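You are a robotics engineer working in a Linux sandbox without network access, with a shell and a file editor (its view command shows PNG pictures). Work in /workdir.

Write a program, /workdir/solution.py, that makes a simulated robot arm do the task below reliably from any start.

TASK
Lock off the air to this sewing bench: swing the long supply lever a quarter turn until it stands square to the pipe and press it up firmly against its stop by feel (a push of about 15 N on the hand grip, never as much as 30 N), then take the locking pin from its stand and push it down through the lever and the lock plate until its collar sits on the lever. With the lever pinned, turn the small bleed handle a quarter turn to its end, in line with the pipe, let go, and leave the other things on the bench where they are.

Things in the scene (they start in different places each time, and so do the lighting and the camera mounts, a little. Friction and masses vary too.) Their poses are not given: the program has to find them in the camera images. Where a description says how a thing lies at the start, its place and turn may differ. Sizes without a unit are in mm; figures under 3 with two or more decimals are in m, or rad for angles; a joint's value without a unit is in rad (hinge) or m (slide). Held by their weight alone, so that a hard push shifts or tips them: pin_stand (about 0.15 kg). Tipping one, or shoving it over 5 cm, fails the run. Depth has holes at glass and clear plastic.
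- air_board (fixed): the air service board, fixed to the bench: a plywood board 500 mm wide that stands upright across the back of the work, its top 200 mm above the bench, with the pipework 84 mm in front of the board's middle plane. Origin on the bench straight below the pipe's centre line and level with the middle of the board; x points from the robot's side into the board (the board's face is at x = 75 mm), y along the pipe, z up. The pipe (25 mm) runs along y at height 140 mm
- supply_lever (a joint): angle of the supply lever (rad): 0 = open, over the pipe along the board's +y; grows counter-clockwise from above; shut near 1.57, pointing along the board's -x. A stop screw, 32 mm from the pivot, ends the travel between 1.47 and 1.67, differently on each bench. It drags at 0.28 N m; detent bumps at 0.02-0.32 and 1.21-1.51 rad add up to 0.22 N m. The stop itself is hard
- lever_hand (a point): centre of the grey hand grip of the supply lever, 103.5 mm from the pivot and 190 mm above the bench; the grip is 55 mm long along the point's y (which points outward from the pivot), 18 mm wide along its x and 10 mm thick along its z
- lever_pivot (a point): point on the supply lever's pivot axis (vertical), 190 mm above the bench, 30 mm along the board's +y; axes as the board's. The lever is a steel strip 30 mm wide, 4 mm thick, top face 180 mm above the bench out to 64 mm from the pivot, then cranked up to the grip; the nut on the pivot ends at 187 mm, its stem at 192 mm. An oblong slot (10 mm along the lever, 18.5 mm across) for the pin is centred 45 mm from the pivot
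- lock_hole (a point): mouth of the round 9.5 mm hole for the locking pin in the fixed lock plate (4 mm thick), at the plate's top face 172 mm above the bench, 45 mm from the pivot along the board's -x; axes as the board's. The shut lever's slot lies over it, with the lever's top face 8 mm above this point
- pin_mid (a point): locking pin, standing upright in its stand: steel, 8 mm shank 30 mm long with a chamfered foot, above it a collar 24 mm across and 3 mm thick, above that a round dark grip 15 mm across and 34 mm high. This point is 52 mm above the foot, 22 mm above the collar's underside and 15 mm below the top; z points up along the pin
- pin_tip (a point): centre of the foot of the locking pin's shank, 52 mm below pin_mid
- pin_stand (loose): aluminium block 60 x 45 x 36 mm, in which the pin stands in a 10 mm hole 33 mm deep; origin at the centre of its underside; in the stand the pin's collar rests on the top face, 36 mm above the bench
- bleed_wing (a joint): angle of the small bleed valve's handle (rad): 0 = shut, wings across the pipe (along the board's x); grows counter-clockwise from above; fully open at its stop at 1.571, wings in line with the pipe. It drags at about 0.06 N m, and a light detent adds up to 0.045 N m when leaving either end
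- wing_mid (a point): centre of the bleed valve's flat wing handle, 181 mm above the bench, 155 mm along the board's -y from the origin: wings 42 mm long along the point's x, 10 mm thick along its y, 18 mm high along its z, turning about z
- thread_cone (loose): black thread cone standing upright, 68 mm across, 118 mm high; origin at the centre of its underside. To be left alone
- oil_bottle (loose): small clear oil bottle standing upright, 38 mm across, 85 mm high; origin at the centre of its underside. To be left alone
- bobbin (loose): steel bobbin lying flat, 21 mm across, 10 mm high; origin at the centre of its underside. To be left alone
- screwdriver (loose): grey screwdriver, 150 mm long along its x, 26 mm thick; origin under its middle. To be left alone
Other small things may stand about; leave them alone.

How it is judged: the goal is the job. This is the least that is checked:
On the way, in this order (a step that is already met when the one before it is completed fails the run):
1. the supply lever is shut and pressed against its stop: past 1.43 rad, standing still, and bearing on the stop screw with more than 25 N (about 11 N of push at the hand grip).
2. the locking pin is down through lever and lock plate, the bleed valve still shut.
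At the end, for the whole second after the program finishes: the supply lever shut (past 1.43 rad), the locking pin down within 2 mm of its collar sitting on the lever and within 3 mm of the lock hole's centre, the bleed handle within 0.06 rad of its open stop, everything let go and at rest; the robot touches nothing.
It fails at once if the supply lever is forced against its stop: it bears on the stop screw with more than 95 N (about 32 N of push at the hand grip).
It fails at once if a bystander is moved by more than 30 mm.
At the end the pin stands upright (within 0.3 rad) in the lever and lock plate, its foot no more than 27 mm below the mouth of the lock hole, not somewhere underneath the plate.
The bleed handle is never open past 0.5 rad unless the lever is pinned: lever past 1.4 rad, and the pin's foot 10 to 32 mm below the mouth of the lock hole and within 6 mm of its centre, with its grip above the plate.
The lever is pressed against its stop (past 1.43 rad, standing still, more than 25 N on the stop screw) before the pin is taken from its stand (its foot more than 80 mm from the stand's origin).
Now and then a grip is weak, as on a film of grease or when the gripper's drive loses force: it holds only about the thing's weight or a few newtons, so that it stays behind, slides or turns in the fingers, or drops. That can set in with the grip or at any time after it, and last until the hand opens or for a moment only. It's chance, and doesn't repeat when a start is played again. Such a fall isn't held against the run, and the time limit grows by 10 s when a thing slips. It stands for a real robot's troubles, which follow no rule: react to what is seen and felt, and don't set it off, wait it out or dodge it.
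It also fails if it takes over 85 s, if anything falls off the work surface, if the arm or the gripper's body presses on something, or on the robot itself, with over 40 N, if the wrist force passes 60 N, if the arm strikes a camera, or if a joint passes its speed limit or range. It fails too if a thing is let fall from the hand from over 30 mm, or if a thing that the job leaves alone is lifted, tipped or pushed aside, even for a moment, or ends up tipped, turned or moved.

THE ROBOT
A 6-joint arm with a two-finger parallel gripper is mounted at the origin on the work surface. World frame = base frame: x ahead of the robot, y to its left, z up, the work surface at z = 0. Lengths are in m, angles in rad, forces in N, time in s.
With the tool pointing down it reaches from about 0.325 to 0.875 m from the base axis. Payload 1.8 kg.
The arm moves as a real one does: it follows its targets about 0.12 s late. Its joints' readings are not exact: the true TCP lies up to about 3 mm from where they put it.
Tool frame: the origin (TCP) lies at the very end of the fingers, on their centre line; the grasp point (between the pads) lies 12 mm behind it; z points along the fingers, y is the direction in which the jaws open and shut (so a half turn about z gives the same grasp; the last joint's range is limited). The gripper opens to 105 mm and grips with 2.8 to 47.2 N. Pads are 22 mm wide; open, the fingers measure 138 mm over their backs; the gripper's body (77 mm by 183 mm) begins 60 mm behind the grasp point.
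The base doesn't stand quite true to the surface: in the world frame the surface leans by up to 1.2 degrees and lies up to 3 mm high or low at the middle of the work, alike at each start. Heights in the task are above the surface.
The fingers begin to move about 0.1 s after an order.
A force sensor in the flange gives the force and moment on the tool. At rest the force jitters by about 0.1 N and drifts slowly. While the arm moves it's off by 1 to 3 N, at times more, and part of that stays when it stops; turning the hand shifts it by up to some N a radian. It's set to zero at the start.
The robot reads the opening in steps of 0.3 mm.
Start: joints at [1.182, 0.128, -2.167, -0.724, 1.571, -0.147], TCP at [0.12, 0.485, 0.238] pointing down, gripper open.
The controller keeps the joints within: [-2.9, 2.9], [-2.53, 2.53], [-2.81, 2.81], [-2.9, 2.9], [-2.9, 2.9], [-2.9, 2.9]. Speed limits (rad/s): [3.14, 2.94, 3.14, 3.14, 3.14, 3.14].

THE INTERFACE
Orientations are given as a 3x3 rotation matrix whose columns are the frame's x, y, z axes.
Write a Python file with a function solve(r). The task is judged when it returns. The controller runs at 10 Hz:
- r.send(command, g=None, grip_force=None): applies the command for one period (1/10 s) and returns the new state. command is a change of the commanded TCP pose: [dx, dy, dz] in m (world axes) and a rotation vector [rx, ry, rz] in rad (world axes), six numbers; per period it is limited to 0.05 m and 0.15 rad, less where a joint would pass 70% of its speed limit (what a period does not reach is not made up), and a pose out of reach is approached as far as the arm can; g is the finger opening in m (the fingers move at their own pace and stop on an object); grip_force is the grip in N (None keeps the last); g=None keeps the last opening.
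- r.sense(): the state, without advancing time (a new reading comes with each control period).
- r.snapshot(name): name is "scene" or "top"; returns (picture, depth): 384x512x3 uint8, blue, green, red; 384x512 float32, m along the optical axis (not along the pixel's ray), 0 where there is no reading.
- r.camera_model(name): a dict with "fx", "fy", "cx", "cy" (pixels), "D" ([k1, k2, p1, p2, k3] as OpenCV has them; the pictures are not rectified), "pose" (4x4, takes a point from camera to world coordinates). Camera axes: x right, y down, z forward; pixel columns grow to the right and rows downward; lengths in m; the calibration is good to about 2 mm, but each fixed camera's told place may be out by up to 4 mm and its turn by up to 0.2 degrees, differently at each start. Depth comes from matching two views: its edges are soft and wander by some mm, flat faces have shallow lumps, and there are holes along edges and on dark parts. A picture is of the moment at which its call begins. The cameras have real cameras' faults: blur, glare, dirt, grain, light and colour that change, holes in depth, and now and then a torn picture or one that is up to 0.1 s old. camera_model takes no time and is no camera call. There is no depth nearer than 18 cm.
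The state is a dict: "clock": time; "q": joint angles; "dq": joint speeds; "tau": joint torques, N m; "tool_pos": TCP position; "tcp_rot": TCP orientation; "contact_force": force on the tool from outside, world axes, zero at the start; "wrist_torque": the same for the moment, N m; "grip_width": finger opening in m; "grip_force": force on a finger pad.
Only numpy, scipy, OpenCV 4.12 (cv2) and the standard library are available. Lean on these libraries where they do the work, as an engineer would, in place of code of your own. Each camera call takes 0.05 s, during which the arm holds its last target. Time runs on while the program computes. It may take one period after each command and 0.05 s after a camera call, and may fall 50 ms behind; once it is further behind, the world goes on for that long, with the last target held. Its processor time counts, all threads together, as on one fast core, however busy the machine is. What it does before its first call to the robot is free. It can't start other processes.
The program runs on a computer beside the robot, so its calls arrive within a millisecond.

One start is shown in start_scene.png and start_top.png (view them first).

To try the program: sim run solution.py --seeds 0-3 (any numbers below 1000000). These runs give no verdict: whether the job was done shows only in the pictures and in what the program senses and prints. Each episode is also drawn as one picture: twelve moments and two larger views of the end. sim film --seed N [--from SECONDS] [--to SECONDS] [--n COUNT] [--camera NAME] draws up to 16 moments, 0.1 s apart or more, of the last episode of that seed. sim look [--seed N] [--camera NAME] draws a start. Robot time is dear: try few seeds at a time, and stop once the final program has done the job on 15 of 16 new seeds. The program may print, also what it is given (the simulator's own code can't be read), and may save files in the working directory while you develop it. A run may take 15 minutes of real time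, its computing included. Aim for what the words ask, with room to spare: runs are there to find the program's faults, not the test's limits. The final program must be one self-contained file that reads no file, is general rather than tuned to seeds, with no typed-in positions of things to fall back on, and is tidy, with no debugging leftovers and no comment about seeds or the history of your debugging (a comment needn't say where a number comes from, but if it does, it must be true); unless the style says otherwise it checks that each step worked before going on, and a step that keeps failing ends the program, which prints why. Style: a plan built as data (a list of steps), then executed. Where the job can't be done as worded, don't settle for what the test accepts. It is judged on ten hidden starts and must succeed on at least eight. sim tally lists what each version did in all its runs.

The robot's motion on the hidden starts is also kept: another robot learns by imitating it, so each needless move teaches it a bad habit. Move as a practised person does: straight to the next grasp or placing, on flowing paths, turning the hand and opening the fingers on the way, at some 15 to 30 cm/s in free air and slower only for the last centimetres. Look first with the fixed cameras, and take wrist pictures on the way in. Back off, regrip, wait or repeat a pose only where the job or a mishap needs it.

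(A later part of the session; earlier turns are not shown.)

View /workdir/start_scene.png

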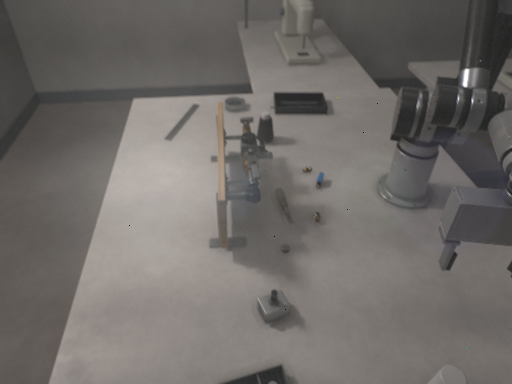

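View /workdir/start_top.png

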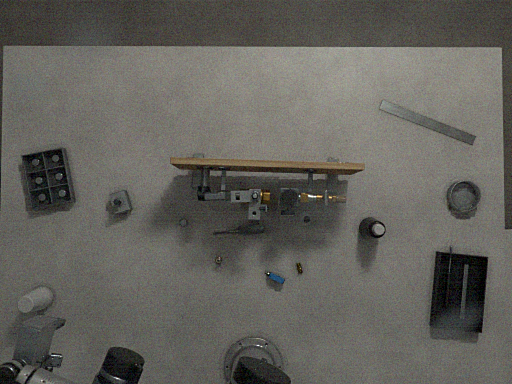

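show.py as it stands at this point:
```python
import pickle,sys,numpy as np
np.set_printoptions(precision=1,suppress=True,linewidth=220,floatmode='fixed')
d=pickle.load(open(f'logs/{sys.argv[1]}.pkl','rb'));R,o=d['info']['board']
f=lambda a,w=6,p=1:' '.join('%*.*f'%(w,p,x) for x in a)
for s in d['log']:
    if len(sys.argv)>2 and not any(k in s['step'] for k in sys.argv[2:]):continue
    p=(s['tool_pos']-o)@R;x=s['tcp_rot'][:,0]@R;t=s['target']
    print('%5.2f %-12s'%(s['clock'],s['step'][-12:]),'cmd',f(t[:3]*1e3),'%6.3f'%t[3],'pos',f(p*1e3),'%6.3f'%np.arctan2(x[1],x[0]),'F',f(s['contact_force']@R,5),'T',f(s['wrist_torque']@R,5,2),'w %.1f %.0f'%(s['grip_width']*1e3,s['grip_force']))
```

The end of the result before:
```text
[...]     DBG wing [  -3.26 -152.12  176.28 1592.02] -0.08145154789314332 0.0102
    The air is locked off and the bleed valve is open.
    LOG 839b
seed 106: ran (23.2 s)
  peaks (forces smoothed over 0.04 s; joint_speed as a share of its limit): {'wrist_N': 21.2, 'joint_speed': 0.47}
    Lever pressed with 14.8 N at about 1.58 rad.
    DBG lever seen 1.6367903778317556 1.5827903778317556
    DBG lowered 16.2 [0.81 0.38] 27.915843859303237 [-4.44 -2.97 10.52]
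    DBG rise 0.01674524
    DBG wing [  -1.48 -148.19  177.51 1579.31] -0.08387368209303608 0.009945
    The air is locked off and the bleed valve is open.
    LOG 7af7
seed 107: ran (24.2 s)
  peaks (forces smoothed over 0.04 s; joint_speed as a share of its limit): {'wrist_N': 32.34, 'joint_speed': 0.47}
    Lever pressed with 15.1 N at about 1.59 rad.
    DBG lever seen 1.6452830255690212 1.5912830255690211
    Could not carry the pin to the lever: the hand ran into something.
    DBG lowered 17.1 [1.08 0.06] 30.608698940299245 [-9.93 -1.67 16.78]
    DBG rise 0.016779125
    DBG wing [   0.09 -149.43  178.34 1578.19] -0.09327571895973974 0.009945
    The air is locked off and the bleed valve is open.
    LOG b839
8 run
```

```bash
cd /workdir; python3 show.py b839 grip_pin carry retake return insert; echo; python3 show.py 7af7 grip_pin carry insert | cut -c1-170 | awk 'NR%4==0 || NR>50'; echo; python3 show.py 6e17 insert reach_wing | sed -n 8,40p
```

View /workdir/pics/film_44_107.png

```text
10.25 grip_pin     cmd -120.9  231.1   45.0  0.000 pos -121.4  222.9   46.6 -0.003 F  -1.7  -0.5   0.2 T -0.05 -0.04 -0.09 w 40.0 0
10.35 grip_pin     cmd -120.9  231.1   45.0  0.000 pos -120.8  228.8   47.7 -0.001 F  -2.3   1.0   0.4 T  0.03 -0.06 -0.12 w 40.0 0
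10.45 grip_pin     cmd -120.9  231.1   45.0  0.000 pos -120.8  231.5   47.4  0.001 F  -2.7   0.2  -0.5 T  0.02 -0.04 -0.10 w 28.3 0
10.55 grip_pin     cmd -120.9  231.1   45.0  0.000 pos -120.6  231.8   47.1  0.001 F  -3.2  -0.1   0.5 T  0.04 -0.02 -0.10 w 14.3 35
10.65 carry_pin    cmd -120.9  231.1   49.0  0.000 pos -120.4  231.8   47.0  0.001 F  -4.9  -1.3  13.5 T -0.20  0.33 -0.09 w 14.3 35
10.75 carry_pin    cmd -120.9  231.1   54.5  0.000 pos -121.2  231.5   47.1  0.001 F  -1.9   0.5   4.9 T  0.12 -0.23 -0.11 w 14.3 35
10.85 carry_pin    cmd -120.9  231.1   61.3  0.000 pos -122.3  231.0   50.0  0.001 F  -1.3   1.4  -0.5 T -0.02 -0.02 -0.11 w 14.3 35
10.95 carry_pin    cmd -120.9  231.1   69.5  0.000 pos -120.8  231.5   58.5  0.000 F  -1.6  -0.2   0.5 T  0.00 -0.05 -0.09 w 14.3 35
11.05 carry_pin    cmd -120.9  231.1   79.7  0.000 pos -119.7  231.7   68.1 -0.000 F  -2.3   1.2  -1.3 T -0.01  0.00 -0.11 w 14.3 35
11.15 carry_pin    cmd -119.7  231.7   68.1 -0.000 pos -118.0  232.2   77.7 -0.001 F  -1.8  -0.0   1.4 T  0.02 -0.07 -0.07 w 14.3 35
11.25 urn_to_stand cmd -118.0  232.2   77.7 -0.001 pos -119.2  231.8   75.3 -0.001 F  -2.6  -0.4  -2.5 T -0.02  0.04 -0.09 w 14.3 35
11.35 urn_to_stand cmd -118.0  232.2   77.7 -0.001 pos -120.0  231.5   74.4 -0.001 F  -2.0   0.4  -0.6 T  0.00 -0.04 -0.10 w 26.0 0
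11.45 urn_to_stand cmd -118.0  232.2   77.7 -0.001 pos -119.1  231.8   76.2 -0.001 F  -2.0   0.2   0.1 T -0.01 -0.05 -0.10 w 38.0 0
11.55 urn_to_stand cmd -118.6  231.5   72.0 -0.001 pos -118.5  232.0   77.1 -0.001 F  -2.4   0.1   0.7 T -0.04  0.03 -0.09 w 39.8 0
11.65 urn_to_stand cmd -119.5  230.4   63.1 -0.000 pos -116.9  232.6   76.4 -0.001 F  -1.8   0.7   0.9 T -0.03 -0.01 -0.09 w 40.0 0
11.75 urn_to_stand cmd -120.3  229.5   55.4 -0.000 pos -116.2  233.0   69.5 -0.001 F  -1.9   0.4   0.6 T -0.05  0.01 -0.11 w 40.0 0
11.85 urn_to_stand cmd -120.8  228.8   49.9 -0.000 pos -117.2  232.8   60.3 -0.000 F  -2.3  -0.4  -0.2 T -0.02 -0.01 -0.08 w 40.0 0
11.95 urn_to_stand cmd -121.2  228.4   46.7 -0.000 pos -117.9  232.7   53.7  0.002 F  -1.9   0.7   0.2 T -0.03 -0.02 -0.11 w 40.0 0
12.05 urn_to_stand cmd -121.3  228.2   45.0  0.000 pos -120.0  231.9   49.1  0.004 F  -3.1   0.8   0.3 T -0.05  0.01 -0.13 w 40.0 0
12.15 urn_to_stand cmd -121.3  228.2   45.0  0.000 pos -121.2  231.5   46.9  0.005 F  -2.9   0.7   0.3 T -0.03 -0.00 -0.11 w 40.0 0
12.25 grip_pin     cmd -121.3  224.8   45.0  0.000 pos -121.3  230.4   46.5  0.005 F  -2.6   1.3   0.2 T -0.00 -0.02 -0.13 w 40.0 0
12.35 grip_pin     cmd -121.3  224.8   45.0  0.000 pos -120.9  227.5   46.7  0.002 F  -3.0   1.1   0.6 T -0.05 -0.02 -0.13 w 40.0 0
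12.45 grip_pin     cmd -121.3  224.8   45.0  0.000 pos -120.6  225.9   46.7  0.000 F  -2.9   0.3   0.4 T -0.03 -0.03 -0.11 w 28.3 0
12.55 grip_pin     cmd -121.3  224.8   45.0  0.000 pos -120.6  225.8   46.7  0.000 F  -2.8  -0.1   4.1 T -0.11  0.06 -0.10 w 14.3 35
12.65 carry_pin    cmd -121.3  224.8   49.2  0.000 pos -120.5  225.8   46.7 -0.000 F  -3.3   0.7   4.6 T  0.03  0.12 -0.11 w 14.3 35
12.75 carry_pin    cmd -121.3  224.8   54.9  0.000 pos -121.8  225.2   46.9  0.000 F  -1.8   0.3  -1.3 T  0.01 -0.09 -0.08 w 14.3 35
12.85 carry_pin    cmd -121.3  224.8   62.1  0.000 pos -122.7  224.8   51.6  0.000 F  -1.1  -0.1  -1.1 T  0.01 -0.04 -0.04 w 14.3 35
12.95 carry_pin    cmd -121.3  224.8   70.8  0.000 pos -121.6  225.1   60.7  0.000 F  -2.8   0.4  -0.7 T -0.00 -0.05 -0.12 w 14.3 35
13.05 carry_pin    cmd -121.3  224.8   82.1  0.000 pos -121.0  225.1   70.1  0.000 F  -2.8   0.9   0.2 T -0.03  0.04 -0.10 w 14.3 35
13.15 carry_pin    cmd -121.0  223.9   99.8  0.000 pos -121.9  224.6   80.3  0.000 F  -2.6   1.1  -1.5 T -0.01 -0.05 -0.13 w 14.3 35
13.25 carry_pin    cmd -119.1  219.2  119.5  0.000 pos -123.8  223.0   94.6  0.001 F  -3.1   1.4  -0.9 T  0.03 -0.05 -0.13 w 14.3 35
13.35 carry_pin    cmd -115.0  209.1  140.0  0.000 pos -124.4  218.2  112.8  0.002 F  -3.5   1.2  -0.4 T  0.01  0.01 -0.11 w 14.3 35
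13.45 carry_pin    cmd -108.9  194.1  158.3  0.000 pos -120.3  209.5  133.5  0.003 F  -3.0   1.1   1.4 T  0.02 -0.01 -0.10 w 14.3 35
13.55 carry_pin    cmd -101.5  175.9  178.0  0.000 pos -114.2  196.0  153.1  0.004 F  -4.1   2.0  -0.3 T  0.01 -0.03 -0.14 w 14.3 35
13.65 carry_pin    cmd  -94.2  157.7  197.8  0.000 pos -107.3  178.9  171.8  0.003 F  -2.4  -0.3  -0.4 T -0.01 -0.01 -0.09 w 14.3 35
13.75 carry_pin    cmd  -86.8  139.5  217.5  0.000 pos  -99.8  160.9  191.4  0.002 F  -3.5   0.3  -0.4 T -0.03 -0.04 -0.11 w 14.3 35
13.85 carry_pin    cmd  -79.4  121.3  237.2  0.000 pos  -92.2  142.9  211.1  0.002 F  -2.4   1.2  -0.4 T -0.01 -0.05 -0.12 w 14.3 35
13.95 carry_pin    cmd  -72.8  105.1  252.9  0.000 pos  -84.6  125.2  230.5  0.002 F  -3.0   0.8  -0.3 T -0.02 -0.06 -0.14 w 14.3 35
14.05 carry_pin    cmd  -66.2   88.6  263.2  0.000 pos  -77.5  108.5  247.3  0.001 F  -1.6   0.3  -0.7 T -0.02 -0.03 -0.09 w 14.3 35
14.15 carry_pin    cmd  -59.4   72.0  268.1  0.000 pos  -70.8   92.2  258.8  0.002 F  -2.6   0.8   0.8 T -0.00 -0.05 -0.13 w 14.3 35
14.25 carry_pin    cmd  -53.5   57.4  268.1  0.000 pos  -64.2   76.0  264.7  0.001 F  -2.8  -0.0  -0.9 T -0.04 -0.05 -0.13 w 14.3 35
14.35 carry_pin    cmd  -49.1   46.5  263.1  0.000 pos  -58.5   61.3  267.9  0.000 F  -1.9  -0.0   1.1 T -0.06 -0.02 -0.09 w 14.3 35
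14.45 carry_pin    cmd  -46.2   39.4  253.0  0.000 pos  -54.5   49.8  263.9 -0.000 F  -3.9  -0.1  -0.9 T -0.04  0.04 -0.12 w 14.3 35
14.55 carry_pin    cmd  -45.1   36.6  242.9  0.000 pos  -46.9   41.5  258.1 -0.001 F  -1.2   1.5   0.8 T -0.07 -0.07 -0.13 w 14.3 35
14.65 carry_pin    cmd  -44.7   35.7  235.4  0.000 pos  -44.1   37.4  248.5 -0.001 F  -1.9   0.5  -0.1 T -0.05 -0.03 -0.10 w 14.3 35
14.75 carry_pin    cmd  -44.6   35.5  230.7  0.000 pos  -43.9   36.0  239.6 -0.001 F  -2.2   0.7  -0.1 T -0.04 -0.02 -0.10 w 14.3 35
14.85 carry_pin    cmd  -44.6   35.5  228.7  0.000 pos  -43.9   35.8  234.0 -0.000 F  -2.0   1.5  -0.6 T -0.03 -0.03 -0.13 w 14.3 35
14.95 pin/press_on cmd  -44.9   35.4  227.1  0.000 pos  -44.1   35.9  230.8  0.000 F  -3.0   1.2   0.1 T -0.03 -0.02 -0.13 w 14.3 35
15.05 pin/press_on cmd  -45.0   35.3  225.5  0.000 pos  -44.3   36.0  229.2  0.000 F  -2.2   0.7   0.2 T -0.02 -0.02 -0.11 w 14.3 35
15.15 pin/press_on cmd  -44.9   35.2  223.9  0.000 pos  -44.4   36.0  227.6  0.001 F  -2.3   0.8   0.6 T -0.03 -0.01 -0.11 w 14.3 35
15.25 pin/press_on cmd  -44.9   35.1  222.3  0.000 pos  -44.5   36.0  225.7  0.001 F  -2.2   0.6  -0.4 T -0.02 -0.02 -0.10 w 14.3 35
15.35 pin/press_on cmd  -44.8   35.1  220.7  0.000 pos  -44.6   36.0  223.7  0.001 F  -2.0   1.0  -0.7 T  0.02 -0.03 -0.11 w 14.3 35
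15.45 pin/press_on cmd  -44.7   35.1  219.1  0.000 pos  -44.5   35.5  221.9 -0.000 F  -2.6   0.2  -0.8 T  0.00 -0.05 -0.11 w 14.3 35
15.55 pin/press_on cmd  -44.7   35.3  217.5  0.000 pos  -44.4   35.3  220.3 -0.001 F  -2.9   0.5  -0.2 T -0.01 -0.04 -0.12 w 14.3 35
15.65 pin/press_on cmd  -44.8   35.5  215.9  0.000 pos  -44.4   35.3  218.6 -0.001 F  -2.2   0.4  -0.8 T -0.01 -0.03 -0.09 w 14.3 35
15.75 pin/press_on cmd  -44.8   35.5  214.3  0.000 pos  -44.4   35.4  217.0 -0.001 F  -2.2   0.7  -0.5 T -0.02 -0.03 -0.10 w 14.3 35
15.85 pin/press_on cmd  -44.8   35.6  212.7  0.000 pos  -44.5   35.4  215.4 -0.001 F  -1.8   1.0  -0.1 T -0.04 -0.00 -0.10 w 14.3 35
15.95 pin/press_on cmd  -44.8   35.6  211.1  0.000 pos  -44.5   35.4  213.8 -0.001 F  -2.1   0.9   0.5 T -0.05  0.01 -0.12 w 14.3 35
16.05 pin/press_on cmd  -44.8   35.6  209.5  0.000 pos  -44.5   35.4  212.2 -0.001 F  -2.6   0.4  -0.4 T -0.02 -0.02 -0.11 w 14.3 35
16.15 pin/press_on cmd  -44.8   35.6  207.9  0.000 pos  -44.5   35.4  210.6 -0.001 F  -2.4   0.4  -0.6 T -0.01 -0.02 -0.09 w 14.3 35
16.25 pin/press_on cmd  -44.8   35.5  206.3  0.000 pos  -44.5   35.5  209.0 -0.001 F  -2.3  -0.5  -0.2 T -0.02 -0.02 -0.07 w 14.3 35
16.35 pin/press_on cmd  -44.8   35.5  204.7  0.000 pos  -44.5   35.5  207.4 -0.001 F  -2.7   0.6   0.4 T -0.04 -0.00 -0.10 w 14.3 35
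16.45 pin/press_on cmd  -44.8   35.5  201.7  0.000 pos  -44.4   35.5  205.8 -0.001 F  -3.0   0.8   0.2 T -0.01 -0.02 -0.13 w 14.3 35
16.55 pin/press_on cmd  -44.8   35.5  198.7  0.000 pos  -44.3   35.5  203.3 -0.001 F  -2.0   0.4   0.3 T -0.03 -0.01 -0.11 w 14.3 35
16.65 pin/press_on cmd  -44.8   35.5  195.7  0.000 pos  -44.5   35.6  200.0 -0.001 F  -2.9   0.7   0.3 T -0.03 -0.01 -0.13 w 14.3 35
16.75 pin/press_on cmd  -44.8   35.5  192.7  0.000 pos  -44.6   35.6  196.8 -0.001 F  -2.6   0.6  -0.7 T -0.01 -0.03 -0.09 w 14.3 35
16.85 pin/press_on cmd  -44.7   35.4  191.1  0.000 pos  -44.6   35.7  193.9 -0.001 F  -1.8   0.2  -0.9 T -0.00 -0.03 -0.10 w 14.3 35
16.95 pin/press_on cmd  -44.7   35.4  189.5  0.000 pos  -44.6   35.7  191.8 -0.001 F  -1.7   0.9  -0.2 T -0.03 -0.00 -0.09 w 14.3 35
17.05 pin/press_on cmd  -44.7   35.4  187.9  0.000 pos  -44.4   35.7  190.6 -0.001 F  -2.0   1.0   0.5 T -0.04 -0.01 -0.11 w 14.3 35
17.15 pin/press_on cmd  -44.7   35.4  186.3  0.000 pos  -43.6   35.6  190.1 -0.001 F -12.1  -0.6  16.4 T -0.16  1.95 -0.09 w 14.3 35

11.15 grip_pin     cmd  -31.6 -309.4   45.0  0.000 pos  -30.9 -311.9   46.3 -0.002 F   3.8  -3.6   3.7 T -0.17  0.01  0.10 w 14.3 35
11.55 carry_pin    cmd  -31.6 -309.4   69.8  0.000 pos  -31.2 -309.1   60.7  0.000 F   4.0  -2.6  -0.8 T -0.04 -0.06  0.08 w 14.3 35
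11.95 carry_pin    cmd  -31.6 -309.1  140.9  0.000 pos  -34.9 -305.8  112.5  0.000 F   3.6  -2.7  -0.8 T -0.02 -0.02  0.08 w 14.3 35
12.35 carry_pin    cmd  -33.1 -268.6  197.9  0.000 pos  -32.2 -286.0  186.5 -0.002 F   4.4  -2.9  -0.5 T -0.10 -0.09  0.08 w 14.3 35
12.75 carry_pin    cmd  -36.4 -178.2  253.0  0.000 pos  -34.5 -204.3  239.4 -0.002 F   4.2  -3.5   1.1 T -0.05 -0.05  0.09 w 14.3 35
13.15 carry_pin    cmd  -40.3  -74.9  268.3  0.000 pos  -37.9 -105.6  271.9 -0.002 F   4.1  -2.9   1.0 T -0.07 -0.03  0.09 w 14.3 35
13.55 carry_pin    cmd  -43.5   11.7  266.2  0.000 pos  -43.7   -7.7  269.4 -0.001 F   4.0  -2.4   0.2 T -0.03 -0.04  0.09 w 14.3 35
13.95 carry_pin    cmd  -44.3   35.2  234.7  0.000 pos  -44.8   34.3  247.0  0.001 F   4.0  -2.0  -0.1 T -0.02 -0.03  0.08 w 14.3 35
14.35 pin/press_on cmd  -44.3   35.2  225.1  0.000 pos  -44.1   35.9  228.4 -0.000 F   3.3  -2.6  -0.5 T -0.05 -0.04  0.09 w 14.3 35
14.75 pin/press_on cmd  -44.5   35.1  218.7  0.000 pos  -44.3   35.9  221.5 -0.000 F   4.3  -3.2  -0.0 T -0.05 -0.04  0.09 w 14.3 35
15.15 pin/press_on cmd  -44.5   35.1  212.3  0.000 pos  -44.2   35.9  215.0 -0.000 F   3.6  -2.3   0.1 T -0.04 -0.04  0.08 w 14.3 35
15.55 pin/press_on cmd  -44.5   35.1  205.9  0.000 pos  -44.2   35.9  208.7  0.000 F   3.8  -3.6  -0.7 T -0.26 -0.05  0.09 w 14.3 35
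15.85 pin/press_on cmd  -44.5   35.1  198.3  0.000 pos  -44.2   36.0  202.9  0.001 F   3.4  -4.2   0.5 T -0.36 -0.02  0.08 w 14.3 35
15.95 pin/press_on cmd  -44.5   35.1  195.3  0.000 pos  -44.2   36.0  199.7  0.001 F   3.8  -4.4  -0.0 T -0.39 -0.05  0.08 w 14.3 35
16.05 pin/press_on cmd  -44.5   35.1  192.3  0.000 pos  -44.3   35.9  196.5  0.001 F   4.2  -3.9   0.4 T -0.39 -0.06  0.08 w 14.3 35
16.15 pin/press_on cmd  -44.4   35.1  190.7  0.000 pos  -44.3   36.0  193.6  0.001 F   4.4  -4.7   0.1 T -0.47 -0.08  0.08 w 14.3 35
16.25 pin/press_on cmd  -44.4   35.1  189.1  0.000 pos  -43.5   35.8  192.4  0.001 F  -0.4  -5.7  10.2 T -0.66  0.87  0.09 w 14.3 35

15.25 pin/press_on cmd  -45.5   29.8  215.8  0.000 pos  -45.3   30.4  218.5 -0.000 F   0.3   0.4  -0.7 T -0.00  0.01  0.00 w 14.3 25
15.35 pin/press_on cmd  -45.5   29.8  214.2  0.000 pos  -45.3   30.4  216.9 -0.000 F   0.1   0.3   0.2 T -0.00 -0.00 -0.00 w 14.3 25
15.45 pin/press_on cmd  -45.5   29.8  212.6  0.000 pos  -45.3   30.4  215.3 -0.000 F   0.8   0.1  -0.3 T -0.00  0.00 -0.00 w 14.3 25
15.55 pin/press_on cmd  -45.5   29.8  211.0  0.000 pos  -45.3   30.4  213.7 -0.000 F   0.6   0.0   0.0 T -0.01 -0.01  0.00 w 14.3 25
15.65 pin/press_on cmd  -45.5   29.8  209.4  0.000 pos  -45.3   30.4  212.1 -0.000 F   0.6   0.8  -0.2 T  0.00 -0.00 -0.01 w 14.3 25
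15.75 pin/press_on cmd  -45.5   29.8  207.8  0.000 pos  -45.3   30.4  210.5 -0.000 F   1.0   0.8  -0.2 T -0.00  0.00  0.01 w 14.3 25
15.85 pin/press_on cmd  -45.5   29.8  206.2  0.000 pos  -45.3   30.4  208.9 -0.000 F   1.0   0.1  -0.4 T -0.01 -0.00  0.00 w 14.3 25
15.95 pin/press_on cmd  -45.5   29.8  204.6  0.000 pos  -45.3   30.4  207.3 -0.000 F   1.0   1.1   0.4 T -0.00 -0.00 -0.00 w 14.3 25
16.05 pin/press_on cmd  -45.5   29.8  201.6  0.000 pos  -45.3   30.4  205.6 -0.000 F   0.8   1.0   0.2 T -0.01  0.00  0.00 w 14.3 25
16.15 pin/press_on cmd  -45.5   29.7  198.6  0.000 pos  -45.3   30.4  203.1 -0.000 F   0.5   0.5  -0.0 T -0.01  0.02  0.00 w 14.3 25
16.25 pin/press_on cmd  -45.6   29.7  195.6  0.000 pos  -45.4   30.5  199.9 -0.000 F   0.2   0.9  -0.3 T -0.01 -0.00  0.00 w 14.3 25
16.35 pin/press_on cmd  -45.5   29.7  192.6  0.000 pos  -45.4   30.5  196.7 -0.000 F   0.1   0.5   0.2 T -0.00 -0.01  0.00 w 14.3 25
16.45 pin/press_on cmd  -45.5   29.7  191.0  0.000 pos  -45.4   30.5  193.8 -0.000 F   0.6   0.5  -0.8 T -0.01  0.01  0.01 w 14.3 25
16.55 pin/press_on cmd  -45.5   29.7  189.4  0.000 pos  -45.4   30.5  191.7 -0.000 F   0.3   1.1   0.0 T  0.00  0.00  0.01 w 14.3 25
16.65 pin/press_on cmd  -45.4   29.7  187.8  0.000 pos  -45.3   30.5  190.4 -0.000 F   0.6   1.1  -0.2 T -0.02  0.02  0.00 w 14.3 25
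16.75 pin/press_on cmd  -45.5   29.7  186.2  0.000 pos  -45.0   30.5  189.3  0.000 F   0.1   0.6   2.7 T -0.08  0.17  0.00 w 14.3 25
16.85 pin/press_on cmd  -45.5   29.7  185.7  0.000 pos  -44.7   30.5  188.3  0.000 F   0.8   0.5   2.3 T -0.03 -0.02  0.01 w 14.3 25
16.95 pin/press_on cmd  -45.5   29.7  185.1  0.000 pos  -44.9   30.5  187.2  0.000 F   1.2  -0.4   2.3 T -0.09 -0.04  0.00 w 14.3 25
17.05 pin/press_on cmd  -45.5   29.7  184.6  0.000 pos  -45.0   30.5  186.5  0.000 F   1.4  -0.4   2.5 T -0.12 -0.04 -0.00 w 14.3 25
17.15 pin/press_on cmd  -45.5   29.7  184.0  0.000 pos  -45.1   30.5  185.9  0.000 F   1.3  -0.5   2.7 T -0.14 -0.04  0.00 w 14.3 25
17.25 pin/press_on cmd  -45.5   29.7  183.5  0.000 pos  -45.2   30.5  185.2  0.000 F   0.8  -0.1   2.5 T -0.15 -0.03  0.00 w 14.3 25
17.35 pin/press_on cmd  -45.5   29.7  183.0  0.000 pos  -45.3   30.5  184.6  0.000 F   1.1  -0.2   2.9 T -0.16 -0.02 -0.00 w 14.3 25
17.45 pin/press_on cmd  -45.5   29.7  182.6  0.000 pos  -45.3   30.5  184.1  0.000 F   1.0  -0.0   2.4 T -0.16 -0.01  0.00 w 14.3 25
17.55 pin/press_on cmd  -45.5   29.7  182.0  0.000 pos  -45.3   30.5  183.5  0.001 F   0.3   0.2   3.0 T -0.17 -0.00  0.00 w 14.3 25
17.65 pin/press_on cmd  -45.5   29.7  181.6  0.000 pos  -45.3   30.5  183.1  0.001 F   0.2   0.4   4.0 T -0.15  0.12  0.01 w 14.3 26
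17.75 pin/press_on cmd  -45.5   29.7  181.3  0.000 pos  -45.1   30.5  182.9  0.001 F  -1.0   0.4   5.9 T -0.08  0.39  0.00 w 14.3 26
17.85 reach_wing   cmd  -45.5   29.7  181.3  0.000 pos  -44.9   30.5  182.9  0.001 F  -1.3   0.3   6.9 T -0.05  0.43  0.00 w 14.5 25
17.95 reach_wing   cmd  -45.5   29.7  181.3  0.000 pos  -45.0   30.5  182.5  0.001 F   0.4   0.6   0.3 T -0.00  0.01  0.01 w 19.9 0
18.05 reach_wing   cmd  -45.5   29.7  188.0  0.000 pos  -45.1   30.5  182.3  0.001 F   0.3   0.3   3.7 T  0.06 -0.05 -0.00 w 20.9 2
18.15 reach_wing   cmd  -45.5   29.7  199.4  0.000 pos  -47.1   30.6  182.3  0.001 F   4.5  -0.9   4.1 T -0.26 -0.64  0.01 w 20.9 2
18.25 reach_wing   cmd  -45.5   29.7  215.8  0.000 pos  -50.8   30.8  188.2  0.001 F   0.1   1.3  -1.1 T -0.01  0.02  0.01 w 20.9 0
18.35 reach_wing   cmd  -45.2   28.3  231.5  0.000 pos  -49.8   30.7  204.3  0.001 F  -0.5   0.3   0.8 T -0.00 -0.02  0.00 w 20.9 0
18.45 reach_wing   cmd  -43.7   22.6  241.7  0.000 pos  -48.5   30.5  221.3  0.003 F   1.3  -0.2   0.1 T -0.01 -0.01 -0.01 w 20.9 0
```

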